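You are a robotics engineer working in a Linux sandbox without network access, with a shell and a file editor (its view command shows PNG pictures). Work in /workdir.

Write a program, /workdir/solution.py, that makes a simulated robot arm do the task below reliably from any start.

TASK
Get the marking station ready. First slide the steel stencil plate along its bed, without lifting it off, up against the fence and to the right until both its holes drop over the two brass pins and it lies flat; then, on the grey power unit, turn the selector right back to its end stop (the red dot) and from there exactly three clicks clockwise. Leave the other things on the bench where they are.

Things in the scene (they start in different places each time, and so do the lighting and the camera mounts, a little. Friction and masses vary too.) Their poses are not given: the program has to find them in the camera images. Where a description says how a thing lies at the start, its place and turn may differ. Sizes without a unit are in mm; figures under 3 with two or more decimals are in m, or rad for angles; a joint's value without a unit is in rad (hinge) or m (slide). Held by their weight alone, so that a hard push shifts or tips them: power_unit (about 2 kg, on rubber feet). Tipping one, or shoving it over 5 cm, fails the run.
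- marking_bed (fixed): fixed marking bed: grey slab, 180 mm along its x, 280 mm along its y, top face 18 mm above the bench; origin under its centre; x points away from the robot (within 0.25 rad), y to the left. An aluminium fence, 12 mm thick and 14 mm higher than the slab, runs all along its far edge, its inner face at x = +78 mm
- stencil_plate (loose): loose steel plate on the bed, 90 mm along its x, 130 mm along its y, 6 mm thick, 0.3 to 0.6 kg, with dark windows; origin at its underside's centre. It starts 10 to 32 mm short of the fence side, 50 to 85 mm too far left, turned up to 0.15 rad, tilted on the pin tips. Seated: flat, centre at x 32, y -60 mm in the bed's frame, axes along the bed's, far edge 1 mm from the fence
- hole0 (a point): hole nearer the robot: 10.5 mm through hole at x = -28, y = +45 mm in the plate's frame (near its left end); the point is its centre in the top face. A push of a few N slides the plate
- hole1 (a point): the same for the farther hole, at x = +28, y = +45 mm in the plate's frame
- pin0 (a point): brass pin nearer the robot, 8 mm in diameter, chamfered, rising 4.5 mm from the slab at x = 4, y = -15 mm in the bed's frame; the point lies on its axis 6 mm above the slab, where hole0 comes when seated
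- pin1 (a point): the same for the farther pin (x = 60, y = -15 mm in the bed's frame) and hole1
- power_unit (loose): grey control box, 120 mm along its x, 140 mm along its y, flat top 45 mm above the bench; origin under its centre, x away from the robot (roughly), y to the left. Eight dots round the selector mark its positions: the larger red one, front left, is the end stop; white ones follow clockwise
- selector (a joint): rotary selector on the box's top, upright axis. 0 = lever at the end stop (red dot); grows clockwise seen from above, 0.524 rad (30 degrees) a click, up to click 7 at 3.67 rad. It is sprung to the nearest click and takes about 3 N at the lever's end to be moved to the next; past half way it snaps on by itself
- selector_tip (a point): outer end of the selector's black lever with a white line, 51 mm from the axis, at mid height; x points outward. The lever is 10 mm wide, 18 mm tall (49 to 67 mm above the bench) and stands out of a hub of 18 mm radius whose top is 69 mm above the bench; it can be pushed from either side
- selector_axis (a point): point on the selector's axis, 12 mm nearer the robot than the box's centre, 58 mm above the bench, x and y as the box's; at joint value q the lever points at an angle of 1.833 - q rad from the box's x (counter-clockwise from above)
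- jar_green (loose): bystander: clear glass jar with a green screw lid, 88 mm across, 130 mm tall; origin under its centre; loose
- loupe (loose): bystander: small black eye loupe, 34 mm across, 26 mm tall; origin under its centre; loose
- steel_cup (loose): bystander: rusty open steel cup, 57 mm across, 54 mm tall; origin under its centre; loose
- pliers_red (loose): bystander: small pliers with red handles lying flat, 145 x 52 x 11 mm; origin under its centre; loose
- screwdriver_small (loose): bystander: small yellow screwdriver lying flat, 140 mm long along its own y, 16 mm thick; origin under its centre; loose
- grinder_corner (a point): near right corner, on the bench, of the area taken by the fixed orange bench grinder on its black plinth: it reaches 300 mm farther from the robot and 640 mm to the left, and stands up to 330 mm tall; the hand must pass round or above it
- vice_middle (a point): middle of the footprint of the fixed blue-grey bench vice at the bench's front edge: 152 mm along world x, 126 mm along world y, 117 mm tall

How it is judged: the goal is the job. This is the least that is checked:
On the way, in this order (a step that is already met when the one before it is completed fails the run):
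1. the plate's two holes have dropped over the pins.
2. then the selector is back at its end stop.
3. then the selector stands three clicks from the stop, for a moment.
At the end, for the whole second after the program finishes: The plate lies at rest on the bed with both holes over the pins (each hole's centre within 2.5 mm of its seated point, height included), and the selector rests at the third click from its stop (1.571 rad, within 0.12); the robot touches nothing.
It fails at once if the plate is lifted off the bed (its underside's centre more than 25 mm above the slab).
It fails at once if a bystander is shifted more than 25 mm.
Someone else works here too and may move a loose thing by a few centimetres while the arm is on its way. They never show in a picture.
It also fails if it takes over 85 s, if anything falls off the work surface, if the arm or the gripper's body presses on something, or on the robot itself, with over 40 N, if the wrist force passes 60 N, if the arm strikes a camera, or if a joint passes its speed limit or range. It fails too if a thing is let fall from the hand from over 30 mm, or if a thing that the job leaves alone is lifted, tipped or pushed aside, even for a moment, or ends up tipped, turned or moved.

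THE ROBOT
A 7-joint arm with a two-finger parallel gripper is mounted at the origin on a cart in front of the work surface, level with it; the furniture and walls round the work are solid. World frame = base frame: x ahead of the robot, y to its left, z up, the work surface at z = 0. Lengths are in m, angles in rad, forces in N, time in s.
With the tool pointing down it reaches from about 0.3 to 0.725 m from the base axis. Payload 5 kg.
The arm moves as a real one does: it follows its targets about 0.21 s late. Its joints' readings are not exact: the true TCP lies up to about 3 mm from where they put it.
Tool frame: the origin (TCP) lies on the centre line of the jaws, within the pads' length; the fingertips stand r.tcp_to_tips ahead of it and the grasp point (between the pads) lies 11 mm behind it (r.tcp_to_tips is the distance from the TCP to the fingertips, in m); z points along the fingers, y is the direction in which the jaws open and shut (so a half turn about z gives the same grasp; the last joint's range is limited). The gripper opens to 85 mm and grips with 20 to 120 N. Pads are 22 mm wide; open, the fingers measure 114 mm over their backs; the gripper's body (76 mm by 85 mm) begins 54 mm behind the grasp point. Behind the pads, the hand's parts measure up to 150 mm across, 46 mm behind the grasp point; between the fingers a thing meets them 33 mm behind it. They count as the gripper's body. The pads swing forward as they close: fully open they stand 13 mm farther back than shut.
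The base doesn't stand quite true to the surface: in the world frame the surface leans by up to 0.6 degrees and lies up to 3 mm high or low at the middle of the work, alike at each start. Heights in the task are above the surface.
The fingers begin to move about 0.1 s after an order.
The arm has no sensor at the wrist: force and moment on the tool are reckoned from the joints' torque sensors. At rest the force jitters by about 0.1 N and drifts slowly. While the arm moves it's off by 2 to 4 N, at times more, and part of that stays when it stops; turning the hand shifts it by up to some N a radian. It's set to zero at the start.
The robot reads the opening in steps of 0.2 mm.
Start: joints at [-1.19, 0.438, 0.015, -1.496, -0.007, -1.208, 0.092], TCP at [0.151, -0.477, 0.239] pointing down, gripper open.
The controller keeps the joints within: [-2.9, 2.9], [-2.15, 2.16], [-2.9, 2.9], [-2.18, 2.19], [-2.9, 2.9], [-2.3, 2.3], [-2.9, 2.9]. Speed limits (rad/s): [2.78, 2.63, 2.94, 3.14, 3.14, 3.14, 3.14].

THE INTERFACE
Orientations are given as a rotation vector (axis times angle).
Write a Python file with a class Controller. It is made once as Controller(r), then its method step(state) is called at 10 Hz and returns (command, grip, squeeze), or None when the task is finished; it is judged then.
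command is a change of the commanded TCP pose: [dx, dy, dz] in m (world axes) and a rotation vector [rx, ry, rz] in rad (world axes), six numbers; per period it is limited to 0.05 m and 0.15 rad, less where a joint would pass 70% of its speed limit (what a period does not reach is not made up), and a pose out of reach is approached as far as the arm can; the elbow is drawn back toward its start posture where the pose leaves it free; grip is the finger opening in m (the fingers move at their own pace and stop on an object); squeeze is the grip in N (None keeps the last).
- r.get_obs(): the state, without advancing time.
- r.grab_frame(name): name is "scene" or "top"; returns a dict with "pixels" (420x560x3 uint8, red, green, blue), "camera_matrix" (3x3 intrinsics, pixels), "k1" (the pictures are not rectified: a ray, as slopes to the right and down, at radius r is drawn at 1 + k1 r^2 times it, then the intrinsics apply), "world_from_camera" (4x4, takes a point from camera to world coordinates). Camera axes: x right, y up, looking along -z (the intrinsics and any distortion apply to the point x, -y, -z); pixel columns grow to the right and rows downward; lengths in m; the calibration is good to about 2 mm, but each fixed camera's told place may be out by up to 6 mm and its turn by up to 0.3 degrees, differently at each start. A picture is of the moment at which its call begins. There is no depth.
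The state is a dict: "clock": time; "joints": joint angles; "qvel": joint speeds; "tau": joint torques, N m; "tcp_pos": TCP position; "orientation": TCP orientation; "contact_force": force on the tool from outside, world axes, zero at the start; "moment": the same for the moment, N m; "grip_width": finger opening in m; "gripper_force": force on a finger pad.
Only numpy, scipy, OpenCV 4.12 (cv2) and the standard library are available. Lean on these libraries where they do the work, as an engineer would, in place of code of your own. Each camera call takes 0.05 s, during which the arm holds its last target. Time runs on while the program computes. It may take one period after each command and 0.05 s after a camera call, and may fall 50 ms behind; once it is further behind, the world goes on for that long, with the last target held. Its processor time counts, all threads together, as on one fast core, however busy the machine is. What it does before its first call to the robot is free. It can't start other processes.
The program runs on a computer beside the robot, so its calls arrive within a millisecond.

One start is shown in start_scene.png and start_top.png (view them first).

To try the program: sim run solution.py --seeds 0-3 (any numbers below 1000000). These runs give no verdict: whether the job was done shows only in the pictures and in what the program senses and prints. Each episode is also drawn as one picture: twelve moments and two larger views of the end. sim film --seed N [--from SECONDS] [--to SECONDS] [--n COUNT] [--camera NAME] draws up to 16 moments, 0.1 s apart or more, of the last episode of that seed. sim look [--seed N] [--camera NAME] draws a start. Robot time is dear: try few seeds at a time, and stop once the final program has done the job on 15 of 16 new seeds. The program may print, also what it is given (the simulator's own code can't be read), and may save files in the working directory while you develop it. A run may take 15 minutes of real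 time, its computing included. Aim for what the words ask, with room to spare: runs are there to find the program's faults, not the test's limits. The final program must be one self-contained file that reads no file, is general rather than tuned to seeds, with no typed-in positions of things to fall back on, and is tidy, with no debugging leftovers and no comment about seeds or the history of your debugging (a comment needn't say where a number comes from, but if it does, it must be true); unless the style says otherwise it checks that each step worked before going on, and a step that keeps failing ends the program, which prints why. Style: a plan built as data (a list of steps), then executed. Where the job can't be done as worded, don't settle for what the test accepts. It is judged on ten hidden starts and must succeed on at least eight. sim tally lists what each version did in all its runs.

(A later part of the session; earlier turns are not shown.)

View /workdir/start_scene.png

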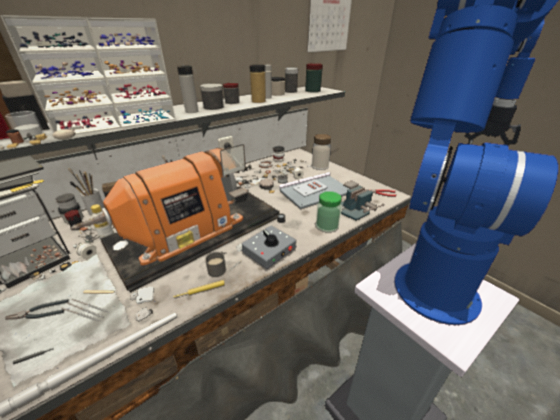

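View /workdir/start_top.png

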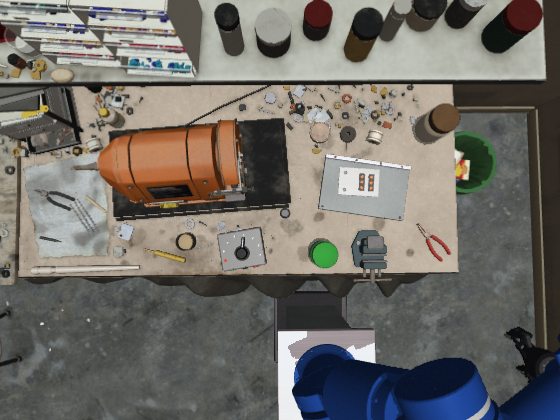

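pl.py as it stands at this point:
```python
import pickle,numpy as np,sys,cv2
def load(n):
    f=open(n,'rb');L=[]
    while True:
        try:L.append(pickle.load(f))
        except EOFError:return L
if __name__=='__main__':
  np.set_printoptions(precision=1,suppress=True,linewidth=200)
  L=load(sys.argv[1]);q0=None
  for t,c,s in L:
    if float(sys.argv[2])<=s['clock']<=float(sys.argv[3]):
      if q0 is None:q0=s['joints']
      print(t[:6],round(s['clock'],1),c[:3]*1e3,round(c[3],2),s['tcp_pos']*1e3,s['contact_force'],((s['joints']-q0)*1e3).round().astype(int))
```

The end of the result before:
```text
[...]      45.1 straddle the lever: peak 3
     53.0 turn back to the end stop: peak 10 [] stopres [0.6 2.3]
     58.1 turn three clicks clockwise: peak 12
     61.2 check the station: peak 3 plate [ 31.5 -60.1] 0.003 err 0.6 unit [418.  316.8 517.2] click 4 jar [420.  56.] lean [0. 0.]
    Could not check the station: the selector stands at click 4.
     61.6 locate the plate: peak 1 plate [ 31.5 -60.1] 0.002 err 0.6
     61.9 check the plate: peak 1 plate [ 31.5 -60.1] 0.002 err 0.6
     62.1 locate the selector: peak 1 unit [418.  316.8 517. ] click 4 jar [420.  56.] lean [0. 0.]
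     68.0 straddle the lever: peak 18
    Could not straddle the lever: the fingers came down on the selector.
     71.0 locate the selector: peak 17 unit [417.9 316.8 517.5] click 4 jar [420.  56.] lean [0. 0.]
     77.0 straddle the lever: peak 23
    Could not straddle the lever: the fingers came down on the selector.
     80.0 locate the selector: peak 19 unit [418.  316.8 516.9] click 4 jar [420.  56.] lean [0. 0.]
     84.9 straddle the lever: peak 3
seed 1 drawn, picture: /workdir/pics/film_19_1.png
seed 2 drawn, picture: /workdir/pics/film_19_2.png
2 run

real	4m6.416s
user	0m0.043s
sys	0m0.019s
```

```bash
cd /workdir; python3 pl.py log/b602_130.pkl 7.7 9.6|cut -c1-120;echo; python3 pl.py log/b602_130.pkl 21 22.8|cut -c1-120;echo; python3 pl.py log/b602_130.pkl 45 59|cut -c1-90; python3 pl.py log/b602_130.pkl 66.5 68.3|cut -c1-90
```

```bash
cd /workdir; sim film --seed 2 --from 53 --to 69 --n 16 --camera scene; python3 pl.py log/b655_129.pkl 43 49|cut -c1-90
```

```text
push t 7.7 [ 523.2 -105.    19.9] -0.1 [ 522.8 -105.3   21.8] [-11.5   5.4  25. ] [0 0 0 0 0 0 0]
push t 7.8 [ 522.1 -104.9   23.6] -0.1 [ 522.8 -105.3   21.7] [-12.1   5.9  26. ] [ 1  0 -2  1  2  0 -1]
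push t 7.9 [ 522.1 -104.9   24.1] -0.1 [ 522.8 -105.3   21.8] [-3.2  1.8  9.7] [ 2  1 -3  1  3  0 -3]
push t 8.0 [ 522.1 -104.9   24.6] -0.1 [ 522.7 -105.2   21.9] [ 1.6 -0.4  1.8] [ 3  1 -4  1  5  0 -4]
push t 8.1 [ 522.1 -104.9   24.6] -0.1 [ 522.4 -105.1   21.9] [-0.7  0.8  0.6] [ 4  1 -6  1  7  0 -5]
push t 8.2 [ 522.1 -104.9   24.6] -0.1 [ 522.2 -105.1   21.9] [-0.7  0.6 -0. ] [ 5  1 -7  1  8  0 -7]
push t 8.3 [ 522.1 -104.9   24.6] -0.1 [ 522.7 -105.1   22.2] [ 0.2  0.6 -0.6] [ 5  1 -8  2  9  0 -8]
push t 8.4 [ 522.1 -104.9   24.6] -0.1 [ 522.  -105.1   22.5] [ 0.9  0.5 -0.3] [  6   1 -10   3  11  -3  -9]
push t 8.5 [ 524.1 -105.1   25.3] -0.1 [ 521.9 -105.1   23.4] [ 0.  -0.1 -0.6] [  7  -1 -11   3  12  -4 -10]
push t 8.6 [ 526.  -105.3   25.7] -0.1 [ 522.9 -105.3   24.8] [-0.8 -0.4 -0. ] [  7  -2 -11   6  12  -8 -10]
push t 8.7 [ 528.  -105.5   24.6] -0.1 [ 525.  -105.6   26.2] [-0.1  0.3 -1.3] [  8  -2 -11  12  13 -12 -10]
push t 8.8 [ 530.  -105.7   24. ] -0.1 [ 527.8 -106.    27.8] [0.7 0.3 0.2] [  8  -2 -11  19  12 -15 -10]
push t 8.9 [ 532.  -105.9   22.9] -0.1 [ 530.6 -106.4   29.2] [ 1.1  0.2 -0.9] [  8  -2 -11  26  12 -19 -10]
push t 9.0 [ 534.  -106.1   21.3] -0.1 [ 532.4 -106.7   28.4] [-0.5 -0.2 -0.3] [  8   3 -11  33  13 -21 -10]
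push t 9.1 [ 536.  -106.3   20.7] -0.1 [ 533.2 -106.7   25.4] [ 0.  -0.7 -0.7] [  8  11 -11  39  12 -23 -10]
push t 9.2 [ 538.  -106.5   23.7] -0.1 [ 533.9 -106.8   22.7] [-0.5 -0.5 -1.1] [  8  19 -11  46  13 -26 -10]
push t 9.3 [ 540.  -106.7   24.6] -0.1 [ 535.1 -107.    22.4] [-0.6  0.2 -0.2] [  8  23 -11  54  12 -31 -10]
push t 9.4 [ 542.  -106.9   25.3] -0.1 [ 537.5 -107.5   24.1] [-0.5 -0.   0.3] [  8  23 -11  62  12 -38  -9]
push t 9.5 [ 544.  -107.1   25. ] -0.1 [ 539.9 -108.4   26. ] [-0.9 -1.  -0.5] [  8  24 -11  69  10 -44  -8]

slide  21.0 [631.5 -72.9  24.4] -1.69 [632.1 -69.1  24.7] [-4.6  4.9  3.4] [0 0 0 0 0 0 0]
slide  21.1 [631.5 -74.9  24.4] -1.69 [632.1 -71.   24.7] [-5.3  4.1  3.9] [-4  0  1  0 -1  0 -2]
slide  21.2 [631.4 -76.9  24.4] -1.69 [632.  -72.9  24.6] [-7.   3.3  5. ] [-8  0  3  0 -2  0 -5]
slide  21.3 [631.3 -78.9  24.5] -1.69 [631.9 -74.8  24.6] [-7.1  4.9  5.6] [-11   0   4   0  -3   0  -7]
slide  21.4 [631.3 -80.9  24.5] -1.69 [631.8 -76.7  24.5] [-8.4  5.9  7.1] [-15   0   5   0  -4   0 -10]
slide  21.5 [631.2 -82.9  24.6] -1.69 [631.7 -78.5  24.5] [-10.9   6.    9.8] [-19   0   6   0  -5   0 -12]
slide  21.6 [631.2 -84.9  24.6] -1.69 [631.6 -80.3  24.4] [-11.3   6.   11.2] [-22   0   8   0  -6   0 -14]
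slide  21.7 [631.1 -86.9  24.6] -1.69 [631.5 -82.2  24.4] [-13.5   6.8  13.2] [-26   0   9   0  -7   0 -17]
slide  21.8 [631.  -88.9  24.7] -1.69 [631.1 -84.3  24.4] [-10.    5.9  12.3] [-30   0  10   0  -8  -1 -20]
slide  21.9 [631.  -90.9  24.7] -1.69 [631.  -86.2  24.3] [-10.6   6.2  14.5] [-33   0  11   0  -9  -1 -22]
slide  22.0 [630.9 -92.9  24.8] -1.69 [630.7 -88.2  24.3] [-8.2  4.8 14.2] [-37   0  12   0 -11  -2 -25]
slide  22.1 [630.8 -94.9  24.8] -1.69 [630.5 -90.1  24.3] [-8.   7.8 16.3] [-40   0  13   0 -11  -2 -27]
slide  22.2 [630.8 -96.9  24.8] -1.69 [630.3 -92.1  24.3] [-7.9  8.5 16.9] [-44   0  14   0 -12  -2 -30]
slide  22.3 [631.  -90.1  24.8] -1.69 [630.  -94.   24.3] [-6.7  6.1 16.7] [-47   0  15   0 -14  -2 -32]
slide  22.4 [631.  -89.5  25.4] -1.69 [630.  -94.2  24.3] [-7.   5.1 16.2] [-48   0  15   0 -14  -2 -32]
slide  22.5 [631.1 -88.   26.9] -1.69 [630.1 -94.2  24.5] [-8.6  4.1 10.3] [-48  -1  15   0 -14  -2 -31]
slide  22.6 [631.1 -86.1  28.8] -1.69 [630.6 -94.1  25.3] [-3.3 -0.4  1.2] [-48  -2  16   0 -14  -2 -28]
slide  22.7 [631.2 -84.1  30.8] -1.69 [630.7 -93.2  26.7] [ 0.2 -1.7  0.6] [-46  -4  16   0 -16  -5 -24]

stradd 45.0 [440.9 288.7  64. ] -0.81 [441.  288.3  65.5] [-0.3 -0.7  1.3] [0 0 0 0 0 0 0]
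stradd 45.1 [440.9 288.7  64. ] -0.81 [440.9 288.2  64.8] [-0.2  0.5  0.1] [ 1  2 -2  0  1
turn b 45.2 [441.6 289.3  64. ] -0.81 [440.9 288.3  64.6] [0.  0.5 0.1] [ 2  2 -3  1  3  1
turn b 45.3 [443.2 290.9  64. ] -0.81 [441.5 288.7  64.7] [-0.3 -0.3  0.6] [ 3  3 -5  3  4
turn b 45.4 [445.1 292.7  64. ] -0.81 [443.1 290.1  64.8] [ 0.4  0.2 -1. ] [ 4  5 -5  7  4
turn b 45.5 [446.7 294.2  64. ] -0.81 [445.6 292.4  64.8] [ 0.8 -0.6 -0.7] [ 5  9 -6 15  4
turn b 45.6 [447.4 294.9  64. ] -0.81 [446.9 293.6  64.6] [ 1.1 -0.9  0.3] [ 5 13 -6 23  4
turn b 45.7 [447.5 295.   64. ] -0.8 [447.3 294.1  64.3] [-0.4 -3.   1. ] [ 5 17 -6 29  4 
turn b 45.8 [447.7 295.3  64. ] -0.79 [447.5 294.3  64.2] [ 0.2 -3.4  1.5] [  6  18  -6  3
turn b 45.9 [448.  295.9  64. ] -0.78 [447.5 294.3  64.3] [-2.  -2.6 -1.6] [  6  19  -6  3
turn b 46.0 [448.5 296.6  64. ] -0.76 [447.6 294.4  64.4] [-2.4 -1.5 -3.2] [  6  19  -5  3
turn b 46.1 [449.  297.6  64. ] -0.73 [447.8 294.5  64.6] [-2.4 -1.2 -2.8] [  6  19  -6  3
turn b 46.2 [449.6 298.8  64. ] -0.69 [448.2 295.2  64.8] [-1.6 -2.4 -2.8] [  6  19  -3  3
turn b 46.3 [450.3 300.1  64. ] -0.66 [448.7 296.9  64.8] [ 1.1 -9.6 -1.8] [  3  20   5  3
turn b 46.4 [451.  301.7  64. ] -0.61 [449.6 299.   64.8] [-0.8 -3.9  0.5] [  -2   20   14
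turn b 46.5 [451.7 303.5  64. ] -0.57 [450.2 300.3  64.9] [ 0.1 -4.  -1.3] [  -6   20   22
turn b 46.6 [452.3 305.5  64. ] -0.51 [450.8 301.8  64.9] [-1.6 -2.4 -1.1] [ -10   20   32
turn b 46.7 [452.9 307.6  64. ] -0.46 [451.6 303.8  64.9] [-0.5 -2.3 -0.3] [ -15   20   42
turn b 46.8 [453.4 310.   64. ] -0.4 [452.2 306.   64.9] [ 1.  -1.1 -0.6] [ -20   20   53 
turn b 46.9 [453.7 312.5  64. ] -0.33 [452.8 308.4  64.9] [-0.6 -0.3 -0.3] [ -25   21   65
turn b 47.0 [453.9 315.2  64. ] -0.27 [453.2 311.   65. ] [ 0.8  0.9 -0.5] [ -30   21   77
turn b 47.1 [453.9 318.   64. ] -0.2 [453.5 313.5  64.9] [-0.8 -0.1 -1.6] [ -35   21   90 
turn b 47.2 [453.7 320.9  64. ] -0.12 [453.4 315.7  64.9] [-0.6 -1.9  0.6] [ -40   21  103
turn b 47.3 [453.3 323.9  64. ] -0.05 [453.2 317.7  64.7] [-0.6 -4.1  2.2] [ -45   21  116
turn b 47.4 [452.6 327.   64. ] 0.03 [453.2 320.7  64.6] [-2.2 -2.6  3.2] [ -49   21  129 
turn b 47.5 [451.7 330.   64. ] 0.11 [452.9 324.1  64.5] [-2.  -3.2  1.9] [ -54   21  143 
turn b 47.6 [450.5 333.   64. ] 0.19 [452.4 327.6  64.4] [-0.4 -0.4 -0.6] [ -57   21  157 
turn b 47.7 [449. 336.  64.] 0.27 [451.8 331.2  64.3] [-0.3 -1.   0.2] [ -61   21  171   5
turn b 47.8 [447.3 338.9  64. ] 0.36 [451.3 334.9  64.3] [-0.1  0.1 -1.2] [ -64   21  185 
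turn b 47.9 [445.3 341.7  64. ] 0.44 [450.3 337.9  64.2] [-2.7 -4.  -1.3] [ -67   21  197 
turn b 48.0 [443.  344.3  64. ] 0.53 [449.  340.4  63.7] [ 0.1 -2.7  2.7] [ -70   21  210 
turn b 48.1 [440.5 346.7  64. ] 0.62 [446.9 343.1  62.7] [ 2.4 -1.9  2.2] [  -73    21   2
turn b 48.2 [437.8 348.9  64. ] 0.7 [443.9 345.6  61.4] [ 0.1  1.5 -0.6] [  -75    21   23
turn b 48.3 [434.9 350.9  64. ] 0.79 [440.7 347.9  60.8] [-0.   0.7  0. ] [  -77    19   2
turn b 48.4 [431.9 352.6  64. ] 0.88 [437.6 349.8  60.9] [ 0.8  0.8 -0.4] [  -78    16   2
turn b 48.5 [428.7 354.   64. ] 0.96 [434.4 351.3  61. ] [-1.2  0.6 -0.5] [  -79    12   2
turn b 48.6 [425.5 355.1  64. ] 1.05 [431.9 352.1  61.3] [ 7.7  1.  -3.4] [  -81     8   2
turn b 48.7 [422.2 356.   64. ] 1.13 [428.7 353.1  61.4] [ 4.3  2.3 -1.3] [  -82     4   2
turn b 48.8 [418.9 356.5  64. ] 1.22 [425.1 354.4  61.3] [1.4 1.3 0.4] [  -83     0   294 
turn b 48.9 [415.7 356.8  64. ] 1.3 [421.4 355.3  61.2] [-0.5  2.8  0.3] [  -84    -5   30
turn b 49.0 [412.5 356.8  64. ] 1.38 [417.9 355.8  61.2] [-1.5  1.2 -0.1] [  -84    -9   3
turn b 49.1 [409.4 356.6  64. ] 1.46 [414.5 356.   61.1] [-0.9  1.7 -1.1] [  -85   -14   3
turn b 49.2 [406.4 356.1  64. ] 1.53 [411.9 355.9  61.3] [ 1.5 -0.8 -0.2] [  -85   -19   3
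turn b 49.3 [403.5 355.5  64. ] 1.61 [409.2 355.7  61.4] [ 3.2  0.9 -1.7] [  -86   -24   3
turn b 49.4 [400.9 354.6  64. ] 1.68 [405.9 355.5  61.3] [ 0.9 -0.1 -2.6] [  -86   -29   3
turn b 49.5 [398.4 353.7  64. ] 1.74 [402.8 355.   61.3] [-0.6  3.2 -0.3] [  -86   -34   3
turn b 49.6 [396.  352.6  64. ] 1.81 [400.1 354.   61.3] [-0.9  2.2 -0.5] [  -86   -38   3
turn b 49.7 [393.9 351.5  64. ] 1.87 [397.7 352.8  61.3] [-1.4  1.4 -1.2] [  -86   -43   3
turn b 49.8 [392.  350.3  64. ] 1.92 [395.7 351.4  61.4] [-1.2  1.7 -0.1] [  -86   -47   3
turn b 49.9 [390.3 349.1  64. ] 1.98 [394.1 350.3  61.5] [ 1.3  0.6 -0.6] [  -86   -51   3
turn b 50.0 [388.8 348.   64. ] 2.02 [392.8 349.4  61.6] [ 1.9 -1.2 -2. ] [  -86   -55   3
turn b 50.1 [387.5 346.9  64. ] 2.07 [391.5 348.5  61.7] [ 1.3  0.1 -1.7] [  -86   -58   3
turn b 50.2 [386.3 345.8  64. ] 2.1 [390.1 348.2  61.8] [ 2.  -1.5 -1.4] [  -85   -61   33
turn b 50.3 [385.4 344.9  64. ] 2.14 [388.1 348.   61.8] [-0.5  1.2  0.6] [  -82   -63   3
turn b 50.4 [384.6 344.1  64. ] 2.16 [387.  346.9  61.8] [-1.5  1.6 -0.1] [  -78   -65   3
turn b 50.5 [384.  343.5  64. ] 2.19 [386.  346.   61.8] [-1.2  0.3  0.1] [  -74   -67   3
turn b 50.6 [383.6 343.   64. ] 2.2 [385.1 345.3  61.8] [-1.5 -0.2 -0.7] [  -69   -68   31
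turn b 50.7 [383.4 342.7  64. ] 2.21 [384.2 344.7  61.8] [-1.8 -0.1 -1.4] [  -62   -69   3
turn b 50.8 [383.3 342.6  64. ] 2.22 [383.7 343.   62.6] [-2.   0.4 -0.2] [  -54   -72   2
turn b 50.9 [383.3 342.6  64. ] 2.22 [383.4 342.   63.6] [-2.3  1.   0.5] [  -45   -74   2
turn b 51.0 [383.3 342.6  64. ] 2.22 [382.1 341.   63.6] [-3.1  1.1  0.5] [  -36   -75   2
turn b 51.1 [383.3 342.6  64. ] 2.22 [380.9 340.1  63.7] [-2.7  1.1 -0.6] [  -27   -75   2
turn b 51.2 [383.3 342.6  64. ] 2.22 [382.2 341.2  65. ] [-2.5  0.1 -0.9] [  -19   -75   2
turn b 51.3 [382.9 342.2  64. ] 2.22 [383.7 342.4  66.5] [-2.6  0.2 -1.7] [  -11   -75   2
turn b 51.4 [382.6 341.9  64. ] 2.22 [384.1 342.7  67.4] [-1.2 -0.  -0.7] [   -3   -75   2
turn b 51.5 [382.2 341.5  64. ] 2.22 [383.7 342.4  67. ] [-0.9  0.3 -0.4] [    4   -73   2
turn b 51.6 [381.8 341.2  64. ] 2.22 [382.9 341.7  65.7] [-1.9  0.6 -0.4] [   11   -69   1
turn b 51.7 [381.5 340.9  64. ] 2.22 [382.2 341.1  64.8] [-3.6 -0.7 -0.7] [   18   -66   1
turn b 51.8 [381.1 340.5  64. ] 2.22 [381.8 340.8  64.5] [-3.2 -0.2 -0.9] [   25   -65   1
turn b 51.9 [380.8 340.2  64. ] 2.22 [381.5 340.5  64.6] [-3.   0.6 -0.4] [   32   -64   1
turn b 52.0 [380.4 339.8  64. ] 2.22 [381.2 340.2  64.6] [-2.5  0.4  0.2] [   38   -63   1
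turn b 52.1 [380.  339.5  64. ] 2.22 [380.8 339.8  64.6] [-1.2  0.5  0.2] [   44   -62   1
turn b 52.2 [379.7 339.1  64. ] 2.22 [380.4 339.4  64.5] [-1.3  1.2  0.2] [   50   -61   1
turn b 52.3 [379.3 338.8  64. ] 2.22 [380.1 339.1  64.5] [-1.2  0.6  0.2] [   56   -60   1
turn b 52.4 [379.  338.4  64. ] 2.22 [379.8 338.8  64.5] [-0.7  1.2 -0.4] [   61   -60   1
turn b 52.5 [378.6 338.1  64. ] 2.22 [379.6 338.7  64.6] [ 0.2  1.5 -0.7] [   66   -59   1
turn b 52.6 [378.2 337.7  64. ] 2.22 [379.4 338.5  64.6] [ 1.5  2.8 -1.8] [   71   -58   1
turn b 52.7 [377.9 337.4  64. ] 2.22 [379.1 338.3  64.7] [ 2.3  3.2 -2.4] [   76   -58   1
turn b 52.8 [377.5 337.   64. ] 2.22 [378.8 338.1  64.7] [ 1.8  3.  -3.4] [   81   -57    
turn b 52.9 [377.2 336.7  64. ] 2.22 [378.4 337.6  64.7] [ 3.1  3.9 -2.7] [   85   -56    
turn b 53.0 [379.7 339.1  64. ] 2.22 [378.  337.2  64.7] [ 1.9  3.2 -2.8] [   90   -56    
turn t 53.1 [380.3 339.6  64. ] 2.22 [378.8 338.   64.8] [-2.8  0.5 -0.3] [   93   -53    
turn t 53.2 [381.8 341.   64. ] 2.23 [380.4 339.7  64.5] [-2.5 -0.  -0.7] [   96   -49    
turn t 53.3 [384.  342.9  64. ] 2.25 [382.  341.2  64.3] [-2.9  1.1 -0.3] [   98   -46    
turn t 53.4 [386.5 345.2  64. ] 2.28 [383.  341.9  64.4] [-2.2  0.9 -1.5] [   98   -42    
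turn t 53.5 [389.1 347.4  64. ] 2.3 [384.7 343.4  64.6] [-2.  -0.8 -1.9] [   98   -38    7
turn t 53.6 [391.3 349.3  64. ] 2.32 [386.6 345.1  64.7] [-3.   1.2 -0. ] [   98   -33    
turn t 53.7 [392.8 350.7  64. ] 2.33 [388.6 346.7  64.6] [-2.2 -0.6  0.8] [   98   -28    
turn t 53.8 [393.4 351.2  64. ] 2.34 [391.  348.1  64.6] [-0.8  0.1 -0.5] [   96   -24    
turn t 53.9 [393.6 351.3  64. ] 2.33 [391.9 349.5  64.4] [-4.2 -3.   1.6] [   95   -20    
turn t 54.0 [394.1 351.6  64. ] 2.32 [392.6 350.2  64.3] [-8.  -2.4  3.4] [   94   -18    
turn t 54.1 [394.9 352.1  64. ] 2.29 [393.2 350.9  64.2] [-9.9 -5.   3.7] [   95   -16    
turn t 54.2 [396.1 352.7  64. ] 2.26 [393.8 351.6  64. ] [-6.8 -4.4  5.6] [   96   -13    
turn t 54.3 [397.5 353.3  64. ] 2.22 [395.1 352.1  64.2] [-8.9 -2.8  3.8] [  102    -9    
turn t 54.4 [399.3 354.1  64. ] 2.17 [396.3 352.8  64.2] [-6.3 -2.9  3.1] [  108    -5    
turn t 54.5 [401.3 354.8  64. ] 2.12 [397.9 353.7  64.2] [-6.4 -2.5  1. ] [  115     1    
turn t 54.6 [403.5 355.5  64. ] 2.06 [400.1 354.6  64.3] [-2.8 -0.9  0. ] [  122     7    
turn t 54.7 [406.  356.1  64. ] 2.0 [402.3 355.4  64.3] [-3.4 -0.5 -0.5] [  130    14    1
turn t 54.8 [408.7 356.5  64. ] 1.93 [404.6 356.1  64.3] [-2.4  0.4  0.7] [  137    22    
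turn t 54.9 [411.6 356.8  64. ] 1.86 [407.  356.6  64.2] [-2.4 -0.9  0.2] [  144    30   -
turn t 55.0 [414.5 356.8  64. ] 1.78 [409.3 356.7  64.1] [-4.7 -1.7  0.7] [  151    38   -
turn t 55.1 [417.6 356.7  64. ] 1.71 [411.3 356.4  63.8] [-8.3 -2.   4.1] [  157    46   -
turn t 55.2 [420.7 356.3  64. ] 1.63 [413.9 356.2  63.7] [-9.5 -1.9  5.4] [  162    55   -
turn t 55.3 [423.7 355.6  64. ] 1.55 [417.4 356.1  63.8] [-5.8 -2.6  1.6] [  167    63   -
turn t 55.4 [426.7 354.7  64. ] 1.47 [421.  356.   63.8] [-4.3 -0.2 -0.4] [  172    71   -
turn t 55.5 [429.6 353.6  64. ] 1.39 [424.4 355.8  63.9] [-2.8  0.6  0.2] [  175    79   -
turn t 55.6 [432.4 352.3  64. ] 1.32 [427.5 355.   63.9] [-2.8  1.4 -1.8] [  178    86  -1
turn t 55.7 [435.  350.8  64. ] 1.24 [430.1 353.8  63.8] [-5.6  1.3  0.2] [  181    93  -1
turn t 55.8 [437.4 349.3  64. ] 1.17 [431.9 352.4  63.5] [-8.2  2.1  4.4] [  183    99  -1
turn t 55.9 [439.5 347.6  64. ] 1.1 [434.  351.   63.4] [-10.2   0.3   4.6] [  184   105  
turn t 56.0 [441.4 345.9  64. ] 1.04 [436.8 349.3  63.5] [-6.  -0.1  1.4] [  185   110  -1
turn t 56.1 [443.1 344.2  64. ] 0.98 [439.5 347.6  63.6] [-3.   1.5  1.2] [  185   115  -1
turn t 56.2 [444.5 342.6  64. ] 0.93 [441.8 346.1  63.6] [-1.3  1.2 -0.2] [  185   118  -1
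turn t 56.3 [445.7 341.2  64. ] 0.88 [443.5 344.7  63.6] [-1.9  1.1 -0.9] [  185   121  -1
turn t 56.4 [446.6 339.9  64. ] 0.84 [444.6 343.5  63.7] [-1.6  1.3 -1.5] [  185   123  -1
turn t 56.5 [447.4 338.8  64. ] 0.81 [445.4 342.6  63.6] [-1.8  2.   0.3] [  185   125  -1
turn t 56.6 [447.9 338.   64. ] 0.78 [445.8 342.   63.6] [-0.2  1.7  0.2] [  185   125  -1
turn t 56.7 [448.2 337.5  64. ] 0.77 [445.8 342.   63.6] [-1.1  0.1 -0.4] [  185   125  -1
turn t 56.8 [448.3 337.3  64. ] 0.76 [446.5 341.   63.7] [-1.3  0.5 -1. ] [  184   125  -1
turn t 56.9 [448.3 337.3  64. ] 0.76 [447.7 339.4  63.7] [-1.9  3.1 -0.5] [  180   125  -1
turn t 57.0 [448.3 337.3  64. ] 0.76 [449.  337.8  63.7] [-3.1 10.1  0.2] [  176   125  -1
turn t 57.1 [448.3 337.3  64. ] 0.76 [450.7 336.   63.8] [-1.   8.1  1.4] [  173   125  -1
turn t 57.2 [448.3 337.3  64. ] 0.76 [450.4 334.3  62.6] [-0.4  0.9 -0.6] [  169   125  -1
turn t 57.3 [447.6 338.   64. ] 0.76 [448.4 333.8  62. ] [-1.3  0.4  0.3] [  165   122  -1
turn t 57.4 [446.1 339.6  64. ] 0.76 [447.1 335.1  63. ] [-1.4  2.  -1.2] [  162   117  -1
turn t 57.5 [444.3 341.5  64. ] 0.76 [446.6 336.9  64.3] [-0.4  1.7  0.1] [  161   112  -1
turn t 57.6 [442.7 343.1  64. ] 0.76 [446.  338.5  64.7] [-2.   1.6 -1.3] [  161   109  -1
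turn t 57.7 [442.1 343.8  64. ] 0.76 [444.8 339.7  64.6] [-0.8  1.9 -0.1] [  161   107  -1
turn t 57.8 [442.1 343.8  64. ] 0.76 [443.7 341.   64.4] [-0.5  1.9  0.7] [  161   105  -1
turn t 57.9 [442.1 343.8  64. ] 0.76 [442.8 342.3  64.4] [-1.   0.6  0.4] [  161   103  -1
turn t 58.0 [442.1 343.8  64. ] 0.76 [441.9 343.6  64.5] [-3.5  0.3  0.3] [  161   101  -1
turn t 58.1 [442.1 343.8  64. ] 0.76 [441.2 344.6  64.5] [-1.8  1.9 -0.3] [  161   100  -1
check  58.2 [442.1 343.8  69.4] 0.76 [441.3 344.4  64.6] [-1.8  1.8 -0.1] [  158    98  -1
check  58.3 [442.1 343.8  83.7] 0.76 [442.6 344.5  66.4] [-1.4  0.1 -1.7] [  154    94  -1
check  58.4 [442.1 343.8 103.9] 0.76 [441.6 343.   72.4] [-0.5  2.  -2. ] [  151    83  -1
check  58.5 [442.1 343.8 127. ] 0.76 [439.4 340.9  85.4] [-0.9  0.9 -1.4] [  149    61  -1
check  58.6 [442.1 343.8 150.1] 0.76 [440.6 342.  105.1] [-0.7  1.5 -0.5] [  147    33  -1
check  58.7 [442.1 343.8 170.3] 0.76 [441.3 342.7 127.2] [-0.8 -1.1 -0.8] [  144     3  -1
check  58.8 [442.1 343.8 184.6] 0.76 [441.7 343.1 148.9] [-0.4  2.1 -0.5] [  141   -25  -1
check  58.9 [442.1 343.8 190. ] 0.76 [442.2 343.6 167.7] [-0.5  1.   0.9] [  137   -48   -
stradd 66.6 [450.8 326.1  81. ] 0.26 [451.  325.9  83.6] [-0.7  0.4  0.4] [0 0 0 0 0 0 0]
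stradd 66.7 [450.8 326.1  80. ] 0.26 [451.1 325.9  82.6] [-0.4  1.6 -1.4] [ 1  2 -2  0  1 
stradd 66.8 [450.8 326.1  79. ] 0.26 [451.2 326.   81.7] [-0.7  1.2 -0.7] [ 2  4 -3  0  2 
stradd 66.9 [450.8 326.1  78. ] 0.26 [451.3 326.1  80.7] [-1.5  0.9 -1.2] [ 3  5 -4  0  3 
stradd 67.0 [450.8 326.1  77. ] 0.26 [451.1 325.9  79.6] [-0.8  1.6 -0.4] [ 4  7 -6 -1  4 
stradd 67.1 [450.8 326.1  76. ] 0.26 [450.7 325.6  78.4] [-1.   1.5 -0.8] [ 5  9 -7 -2  5 
stradd 67.2 [450.8 326.1  75. ] 0.26 [450.8 325.7  77.4] [ 0.2  1.4 -0.7] [ 5 11 -8 -2  6 
stradd 67.3 [450.8 326.1  74. ] 0.26 [450.9 325.8  76.5] [ 0.4  1.2 -0.3] [  6  13 -10  -2
stradd 67.4 [450.8 326.1  73. ] 0.26 [451.  325.8  75.6] [ 1.   2.2 -0.6] [  7  14 -11  -2
stradd 67.5 [450.8 326.1  72. ] 0.26 [451.1 325.9  74.6] [-1.3  0.9 -1.1] [  8  16 -12  -2
stradd 67.6 [450.8 326.1  71. ] 0.26 [451.1 325.9  73.6] [-1.2 -0.   0. ] [  8  18 -13  -2
stradd 67.7 [450.8 326.1  70. ] 0.26 [450.7 325.6  72.4] [-0.2  0.7 -0.7] [  9  20 -14  -3
stradd 67.8 [450.8 326.1  69. ] 0.26 [450.7 325.6  71.4] [-0.8  1.3  0.6] [ 10  22 -15  -3
stradd 67.9 [450.8 326.1  68. ] 0.26 [450.9 325.7  70.6] [-1.   0.9  9.1] [ 10  23 -16  -3
stradd 68.0 [450.8 326.1  72.6] 0.26 [451.1 325.7  70.1] [-1.2  1.1 17.5] [ 11  24 -17  -3
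locate 68.1 [450.8 326.1  79.1] 0.26 [451.1 325.6  70.2] [ 0.3  2.3 17. ] [ 11  24 -18  -3
locate 68.2 [450.8 326.1  95.8] 0.26 [450.9 325.6  70.3] [ 4.8  4.1 14.8] [ 12  24 -19  -3
locate 68.3 [450.8 326.1 118.8] 0.26 [446.8 322.3  75.1] [-0.2 -0.6 -3.1] [ 12  16 -19  -1
```

```text
picture: /workdir/pics/part_0_2.png
turn b 43.1 [392.1 208.6  64. ] 1.74 [393.  208.6  64.5] [-4.   6.1 -0.5] [0 0 0 0 0 0 0]
turn b 43.2 [391.6 208.5  64. ] 1.74 [392.6 208.5  64.5] [-3.6  7.2 -0.2] [ 6  1 -7  1  6 
turn b 43.3 [391.1 208.3  64. ] 1.74 [392.2 208.4  64.5] [-3.2  7.1 -0.7] [ 11   2 -14   2
turn b 43.4 [390.6 208.2  64. ] 1.74 [391.9 208.3  64.6] [-1.   6.9 -1.2] [ 16   3 -20   3
turn b 43.5 [390.1 208.1  64. ] 1.74 [391.7 208.3  64.6] [ 1.8  7.3 -1.9] [ 21   4 -26   4
turn b 43.6 [389.7 207.9  64. ] 1.74 [391.4 208.2  64.7] [ 3.5  7.8 -2.8] [ 26   4 -32   5
turn b 43.7 [393.2 209.   64. ] 1.74 [391.2 208.1  64.7] [ 4.1  6.9 -4.4] [ 30   5 -38   6
turn t 43.8 [394.  209.2  64. ] 1.74 [392.2 208.7  64.7] [-1.3  6.4 -0.6] [ 33   8 -43  10
turn t 43.9 [396.  209.7  64. ] 1.75 [394.2 209.8  64.5] [-2.9  5.2  0.7] [ 35  11 -46  17
turn t 44.0 [398.9 210.4  64. ] 1.77 [395.8 210.2  64.3] [-3.8  5.6  0.8] [ 35  15 -48  23
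turn t 44.1 [402.2 211.2  64. ] 1.8 [397.  210.7  64.4] [-3.3  5.4  0.8] [ 35  18 -48  30 
turn t 44.2 [405.5 212.   64. ] 1.82 [399.  211.8  64.6] [-3.2  6.6  0.2] [ 35  22 -48  39
turn t 44.3 [408.4 212.7  64. ] 1.84 [402.  211.8  64.7] [-2.5  6.9 -2.4] [  31   26  -48 
turn t 44.4 [410.5 213.2  64. ] 1.85 [405.5 210.6  64.8] [-5.   6.6  1. ] [  25   30  -48 
turn t 44.5 [411.2 213.4  64. ] 1.86 [408.6 210.4  64.7] [-3.1  5.5 -0.4] [  20   34  -46 
turn t 44.6 [411.5 213.4  64. ] 1.85 [409.7 211.6  64.4] [-4.7  2.7 -0.4] [  18   37  -43 
turn t 44.7 [412.  213.5  64. ] 1.84 [410.2 212.   64.2] [-8.4  2.3  2.3] [  18   40  -43 
turn t 44.8 [413.  213.5  64. ] 1.81 [410.8 212.3  64.1] [-11.4   0.8   5.2] [  18   42  -
turn t 44.9 [414.3 213.5  64. ] 1.78 [411.6 213.2  63.9] [-6.7  0.2  3.6] [  20   45  -47 
turn t 45.0 [415.9 213.4  64. ] 1.74 [413.7 213.5  64. ] [-5.7  2.4  1.3] [  26   48  -56 
turn t 45.1 [417.8 213.3  64. ] 1.69 [415.  213.6  64.1] [-5.7  3.4 -1.1] [  33   53  -68 
turn t 45.2 [419.9 213.   64. ] 1.64 [416.5 213.3  64.3] [-5.   5.6 -1.4] [ 42  59 -83 109
turn t 45.3 [422.2 212.6  64. ] 1.58 [418.4 213.   64.3] [-3.7  5.8 -0.4] [ 50  65 -98 120
turn t 45.4 [424.7 211.9  64. ] 1.52 [420.5 213.2  64.4] [-1.4  6.6  0.5] [  57   72 -112 
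turn t 45.5 [427.3 211.1  64. ] 1.45 [423.  213.1  64.4] [-3.5  6.6 -1.1] [  64   80 -126 
turn t 45.6 [429.9 210.   64. ] 1.38 [425.5 212.4  64.4] [-3.1  5.9 -0.1] [  71   87 -141 
turn t 45.7 [432.6 208.7  64. ] 1.3 [427.5 211.3  64.3] [-6.2  6.   0.9] [  77   95 -157  
turn t 45.8 [435.2 207.2  64. ] 1.23 [429.2 210.1  64. ] [-10.8   7.5   2.9] [  83  103 -1
turn t 45.9 [437.8 205.4  64. ] 1.15 [431.4 208.8  64. ] [-9.9  6.9  4.3] [  89  111 -188 
turn t 46.0 [440.2 203.4  64. ] 1.07 [434.5 207.1  64.1] [-7.9  5.2  2. ] [  93  119 -204 
turn t 46.1 [442.5 201.2  64. ] 0.99 [437.6 205.4  64.1] [-4.6  8.  -0.3] [  97  127 -220 
turn t 46.2 [444.5 198.9  64. ] 0.91 [440.6 203.6  64.2] [-1.6  5.6 -0.2] [ 101  134 -235 
turn t 46.3 [446.4 196.5  64. ] 0.84 [443.  201.6  64.2] [-1.3  7.7  1.1] [ 104  141 -249 
turn t 46.4 [448. 194.  64.] 0.76 [444.7 199.2  64.1] [-4.3  8.8 -0.1] [ 107  148 -263  24
turn t 46.5 [449.4 191.4  64. ] 0.69 [445.8 197.2  63.9] [-7.5  9.7  3. ] [ 109  154 -276 
turn t 46.6 [450.5 189.   64. ] 0.62 [447.  194.9  63.9] [-7.1  7.8  4.8] [ 111  159 -288 
turn t 46.7 [451.4 186.6  64. ] 0.56 [448.8 192.1  63.9] [-3.2  7.6  2. ] [ 112  164 -300 
turn t 46.8 [452.1 184.4  64. ] 0.5 [450.5 189.4  64. ] [-0.1  6.5  0. ] [ 113  168 -310  
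turn t 46.9 [452.6 182.3  64. ] 0.45 [451.8 186.9  64.1] [0.8 5.8 0.1] [ 113  172 -320  26
turn t 47.0 [453.  180.4  64. ] 0.4 [452.7 184.7  64.1] [-0.3  6.   1.3] [ 113  174 -327  
turn t 47.1 [453.3 178.9  64. ] 0.36 [453.2 182.8  64.1] [ 0.3  6.3 -0.6] [ 113  176 -333 
turn t 47.2 [453.4 177.6  64. ] 0.33 [453.4 181.3  64.1] [ 1.2  5.2 -1.2] [ 113  177 -338 
turn t 47.3 [453.5 176.6  64. ] 0.31 [453.5 180.4  64.2] [ 1.   5.1 -0.2] [ 113  178 -340 
turn t 47.4 [453.5 176.   64. ] 0.29 [453.5 180.1  64.3] [-0.2  5.  -0.1] [ 113  178 -341 
turn t 47.5 [453.5 175.8  64. ] 0.29 [453.7 179.8  64.3] [0.6 5.7 0.6] [ 112  178 -341  27
turn t 47.6 [453.5 175.8  64. ] 0.29 [454.3 178.   64.2] [-2.   8.2  0.2] [ 109  178 -341 
turn t 47.7 [453.5 175.8  64. ] 0.29 [454.7 175.3  64. ] [ 4.9 13.7  5.9] [ 104  178 -341 
turn t 47.8 [453.5 175.8  64. ] 0.29 [454.5 173.   63.3] [2.9 8.8 2.3] [  99  178 -337  26
turn t 47.9 [453.5 175.8  64. ] 0.29 [452.9 172.5  62.5] [ 2.6  6.7 -0.2] [  95  175 -329 
turn t 48.0 [453.3 176.7  64. ] 0.29 [451.6 173.5  63. ] [1.3 5.9 0.2] [  90  170 -319  26
turn t 48.1 [452.7 178.9  64. ] 0.29 [452.6 175.1  64. ] [2.2 5.1 0.4] [  87  164 -311  25
turn t 48.2 [451.9 181.4  64. ] 0.29 [453.  176.5  64.7] [2.8 4.4 0.3] [  86  161 -305  25
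turn t 48.3 [451.3 183.6  64. ] 0.29 [452.6 178.2  64.6] [1.9 5.5 0.8] [  86  159 -300  25
turn t 48.4 [451.  184.5  64. ] 0.29 [452.1 180.   64.4] [2.1 5.2 0.4] [  86  158 -294  25
turn t 48.5 [451.  184.5  64. ] 0.29 [451.7 181.7  64.4] [ 2.1  5.1 -0.1] [  86  156 -288 
turn t 48.6 [451.  184.5  64. ] 0.29 [451.2 183.2  64.4] [0.9 5.  0.4] [  86  154 -283  24
turn t 48.7 [451.  184.5  64. ] 0.29 [450.7 184.6  64.5] [ 0.7  5.7 -0.4] [  85  152 -278 
turn t 48.8 [451.  184.5  64. ] 0.29 [450.6 185.   64.5] [ 1.1  5.5 -0. ] [  83  150 -274 
check  48.9 [451.  184.5  69.4] 0.29 [450.8 184.6  64.6] [1.3 5.  0.3] [  80  149 -269  24
check  49.0 [451.  184.5  83.7] 0.29 [452.1 184.6  66.4] [1.2 4.2 0.2] [  76  144 -265  24
```

View /workdir/pics/part_0_2.png

```bash
cd /workdir; python3 pl.py log/b602_130.pkl 18.5 21.1|cut -c1-90; python3 - <<'E'
from pl import *
from scipy.spatial.transform import Rotation as R
np.set_printoptions(precision=3,suppress=True,linewidth=200)
L=load('log/b602_130.pkl')
for t,c,s in L:
  if 55.8<s['clock']<58.2 or 67.7<s['clock']<68.2:
    m=R.from_rotvec(s['orientation']).as_matrix();print(round(s['clock'],1),s['joints'],round(np.arctan2(m[1,0],m[0,0])-c[3],3),m[:2,2],s['grip_width'],s['moment'])
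E
```

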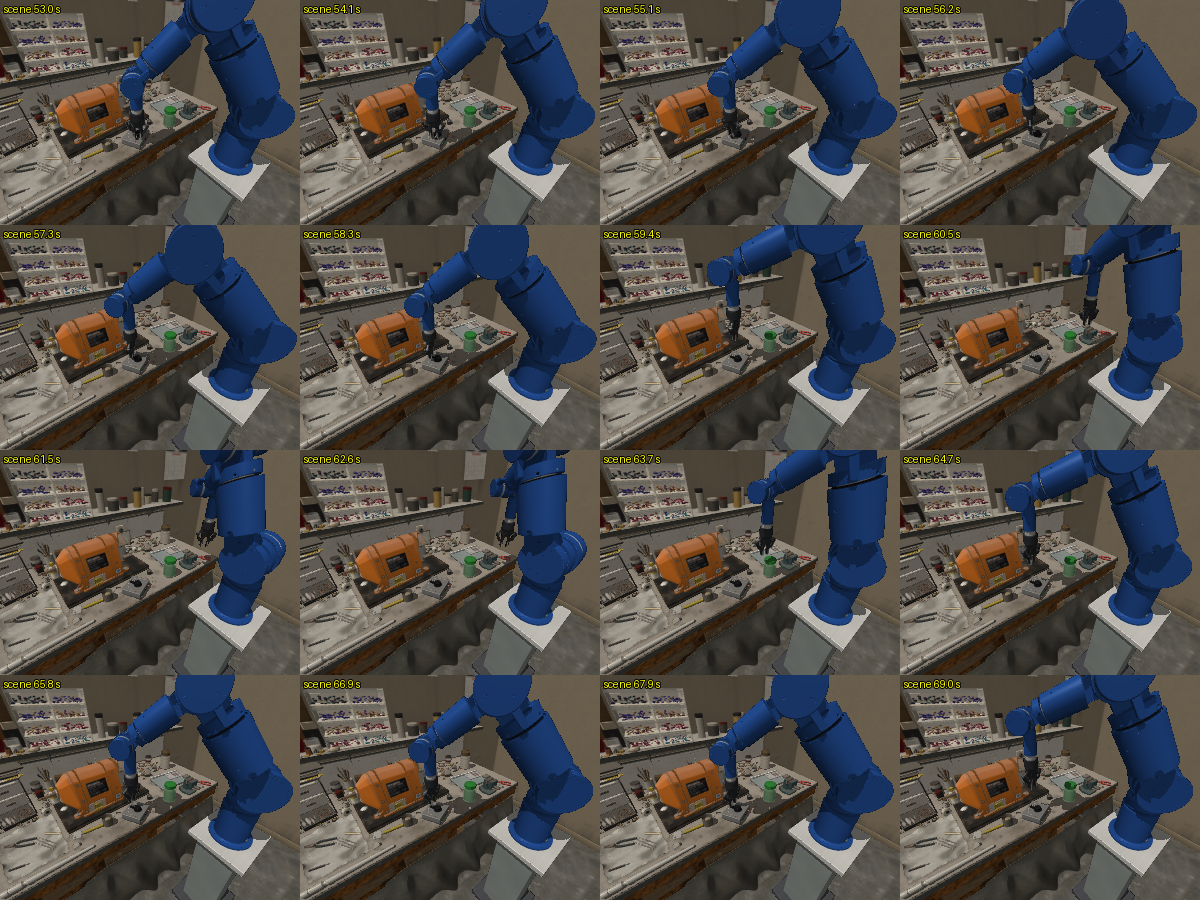

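```text
slide  18.5 [633.  -22.9  24.3] -1.69 [633.2 -19.3  24.7] [-0.1 -0.7 -0.8] [0 0 0 0 0 0 0]
slide  18.6 [633.  -24.9  24.4] -1.69 [633.1 -21.3  24.7] [-0.8 -0.5 -0.5] [-5 -1  3 -1 -3
slide  18.7 [632.9 -26.9  24.4] -1.69 [633.1 -23.3  24.9] [ 0.  -1.2 -0.3] [-9 -2  6 -2 -6
slide  18.8 [632.8 -28.9  24.3] -1.69 [633.1 -25.3  24.9] [-0.1 -0.2  0.1] [-14  -3   9  -
slide  18.9 [632.8 -30.9  24.2] -1.69 [633.  -27.3  24.9] [ 0.1  0.5 -0.2] [-18  -3  11  -
slide  19.0 [632.7 -32.9  24.2] -1.69 [632.9 -29.3  24.8] [-0.9 -0.5 -0.7] [-23  -4  14  -
slide  19.1 [632.7 -34.9  24.4] -1.69 [632.8 -31.3  24.7] [-1.  -0.6 -0.7] [-27  -4  16  -
slide  19.2 [632.6 -36.9  24.4] -1.69 [632.8 -33.3  24.8] [ 0.2 -0.2 -0.1] [-32  -5  19  -
slide  19.3 [632.5 -38.9  24.4] -1.69 [632.7 -35.3  24.8] [ 0.9 -0.1 -0.1] [-36  -5  21  -
slide  19.4 [632.5 -40.9  24.3] -1.69 [632.7 -37.3  24.9] [ 0.5 -1.2 -1. ] [-41  -6  23  -
slide  19.5 [632.4 -42.9  24.2] -1.69 [632.6 -39.3  24.9] [-0.7 -0.7 -0.6] [-45  -6  25  -
slide  19.6 [632.4 -44.9  24.3] -1.69 [632.5 -41.3  24.8] [-1.5 -0.4  0.1] [-49  -7  27 -1
slide  19.7 [632.3 -46.9  24.3] -1.69 [632.4 -43.   24.7] [-0.6 -0.4  0.2] [-53  -7  30 -1
slide  19.8 [632.2 -48.9  24.4] -1.69 [632.3 -45.   24.7] [-0.6  0.9 -0.1] [-57  -7  32 -1
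slide  19.9 [632.2 -50.9  24.4] -1.69 [632.3 -47.   24.8] [-0.9  1.3 -0.3] [-61  -8  34 -1
slide  20.0 [632.1 -52.9  24.4] -1.69 [632.3 -49.2  24.9] [-1.2  0.8 -0.6] [-66  -8  35 -1
slide  20.1 [632.1 -54.9  24.3] -1.69 [632.3 -51.2  24.9] [-2.7  0.7 -0.1] [-70  -8  37 -1
slide  20.2 [632.  -56.9  24.3] -1.69 [632.2 -53.2  24.8] [-3.5  1.8  0. ] [-74  -9  39 -1
slide  20.3 [631.9 -58.9  24.3] -1.69 [632.1 -55.1  24.8] [-4.2  1.8  2.2] [-78  -9  40 -1
slide  20.4 [631.9 -60.9  24.4] -1.69 [632.1 -57.1  24.7] [-3.7  1.4  1.8] [-82  -9  42 -1
slide  20.5 [631.8 -62.9  24.4] -1.69 [632.2 -59.2  24.8] [-2.7  0.7  1. ] [-86  -9  43 -1
slide  20.6 [631.8 -64.9  24.3] -1.69 [632.2 -61.3  24.8] [-2.8  1.4  0.8] [-90  -9  45 -1
slide  20.7 [631.7 -66.9  24.3] -1.69 [632.3 -63.3  24.8] [-3.4  1.3  1.8] [-94  -9  46 -1
slide  20.8 [631.6 -68.9  24.3] -1.69 [632.2 -65.2  24.8] [-4.9  1.7  2.9] [-98  -9  48 -1
slide  20.9 [631.6 -70.9  24.4] -1.69 [632.2 -67.1  24.7] [-5.5  3.6  3.7] [-101   -9   49
slide  21.0 [631.5 -72.9  24.4] -1.69 [632.1 -69.1  24.7] [-4.6  4.9  3.4] [-105   -9   51
55.8 [ 0.808  0.799 -0.082 -1.455  0.08  -0.892 -0.627] 0.155 [-0.003  0.002] 0.02805 [-0.048  1.141  0.033]
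55.9 [ 0.809  0.805 -0.093 -1.447  0.091 -0.896 -0.566] 0.15 [-0.004  0.002] 0.02805 [-0.182  1.334 -0.055]
56.0 [ 0.81   0.81  -0.103 -1.439  0.1   -0.899 -0.506] 0.143 [-0.003  0.002] 0.02805 [-0.15   0.782 -0.032]
56.1 [ 0.81   0.814 -0.113 -1.433  0.108 -0.901 -0.45 ] 0.134 [-0.002  0.002] 0.02805 [-0.228  0.232  0.088]
56.2 [ 0.81   0.818 -0.121 -1.428  0.115 -0.902 -0.396] 0.124 [-0.001  0.002] 0.02805 [-0.051 -0.004  0.032]
56.3 [ 0.81   0.821 -0.128 -1.424  0.121 -0.903 -0.346] 0.113 [-0.     0.002] 0.02805 [-0.011 -0.02  -0.038]
56.4 [ 0.81   0.823 -0.133 -1.421  0.126 -0.905 -0.301] 0.102 [-0.     0.002] 0.02805 [ 0.032  0.023 -0.007]
56.5 [ 0.81   0.824 -0.137 -1.419  0.13  -0.905 -0.26 ] 0.089 [-0.     0.002] 0.02805 [-0.098 -0.083  0.012]
56.6 [ 0.81   0.825 -0.139 -1.419  0.131 -0.906 -0.225] 0.075 [-0.     0.002] 0.02805 [-0.08  -0.014  0.081]
56.7 [ 0.81   0.825 -0.139 -1.419  0.132 -0.906 -0.194] 0.058 [-0.     0.002] 0.02805 [ 0.035 -0.005 -0.058]
56.8 [ 0.808  0.825 -0.14  -1.419  0.133 -0.906 -0.17 ] 0.037 [-0.     0.002] 0.02805 [ 0.052  0.015 -0.065]
56.9 [ 0.805  0.825 -0.14  -1.419  0.133 -0.906 -0.153] 0.016 [-0.     0.002] 0.02805 [ 0.461  0.294 -0.011]
57.0 [ 0.801  0.825 -0.14  -1.419  0.133 -0.906 -0.142] 0.002 [0.    0.002] 0.02805 [ 1.538  0.424 -0.068]
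57.1 [ 0.798  0.825 -0.138 -1.419  0.127 -0.906 -0.135] -0.004 [ 0.002 -0.   ] 0.02805 [ 1.083 -0.018 -0.067]
57.2 [ 0.794  0.825 -0.132 -1.422  0.119 -0.906 -0.129] -0.005 [ 0.    -0.004] 0.02805 [ 0.112 -0.001 -0.023]
57.3 [ 0.79   0.822 -0.123 -1.428  0.112 -0.906 -0.124] -0.004 [-0.003 -0.006] 0.02805 [-0.053 -0.059 -0.051]
57.4 [ 0.787  0.816 -0.115 -1.432  0.106 -0.906 -0.119] -0.002 [-0.004 -0.004] 0.02805 [-0.001  0.007  0.014]
57.5 [ 0.786  0.811 -0.108 -1.435  0.1   -0.904 -0.113] -0.002 [-0.002 -0.002] 0.02805 [-0.061 -0.022  0.045]
57.6 [ 0.786  0.808 -0.103 -1.438  0.095 -0.901 -0.106] -0.002 [-0. -0.] 0.02805 [ 0.019 -0.016 -0.04 ]
57.7 [ 0.786  0.806 -0.097 -1.441  0.09  -0.899 -0.099] -0.003 [-0. -0.] 0.02805 [-0.074 -0.016  0.047]
57.8 [ 0.786  0.804 -0.092 -1.444  0.085 -0.897 -0.092] -0.003 [0. 0.] 0.02805 [-0.116 -0.046  0.066]
57.9 [ 0.786  0.803 -0.087 -1.447  0.08  -0.896 -0.088] -0.001 [0. 0.] 0.02805 [-0.044 -0.043 -0.024]
58.0 [ 0.786  0.801 -0.082 -1.449  0.076 -0.894 -0.084] 0.001 [0.001 0.001] 0.02805 [-0.028 -0.149 -0.195]
58.1 [ 0.785  0.799 -0.078 -1.45   0.071 -0.894 -0.08 ] 0.003 [0.001 0.001] 0.02805 [-0.121 -0.088 -0.025]
67.8 [ 0.662  0.74   0.066 -1.517 -0.058 -0.886  0.492] -0.0 [0.001 0.   ] 0.02805 [-0.095 -0.034 -0.04 ]
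67.9 [ 0.663  0.742  0.065 -1.517 -0.057 -0.884  0.491] 0.0 [0.001 0.   ] 0.02805 [ 0.061  0.117 -0.038]
68.0 [ 0.663  0.743  0.063 -1.517 -0.057 -0.882  0.491] -0.0 [0.002 0.   ] 0.02805 [ 0.284  0.223 -0.024]
68.1 [ 0.664  0.743  0.063 -1.517 -0.056 -0.882  0.49 ] -0.0 [0.002 0.   ] 0.02805 [ 0.393 -0.092 -0.046]
68.2 [ 0.664  0.742  0.062 -1.517 -0.055 -0.883  0.49 ] 0.0 [0.001 0.   ] 0.02805 [ 0.87  -0.934 -0.115]
```

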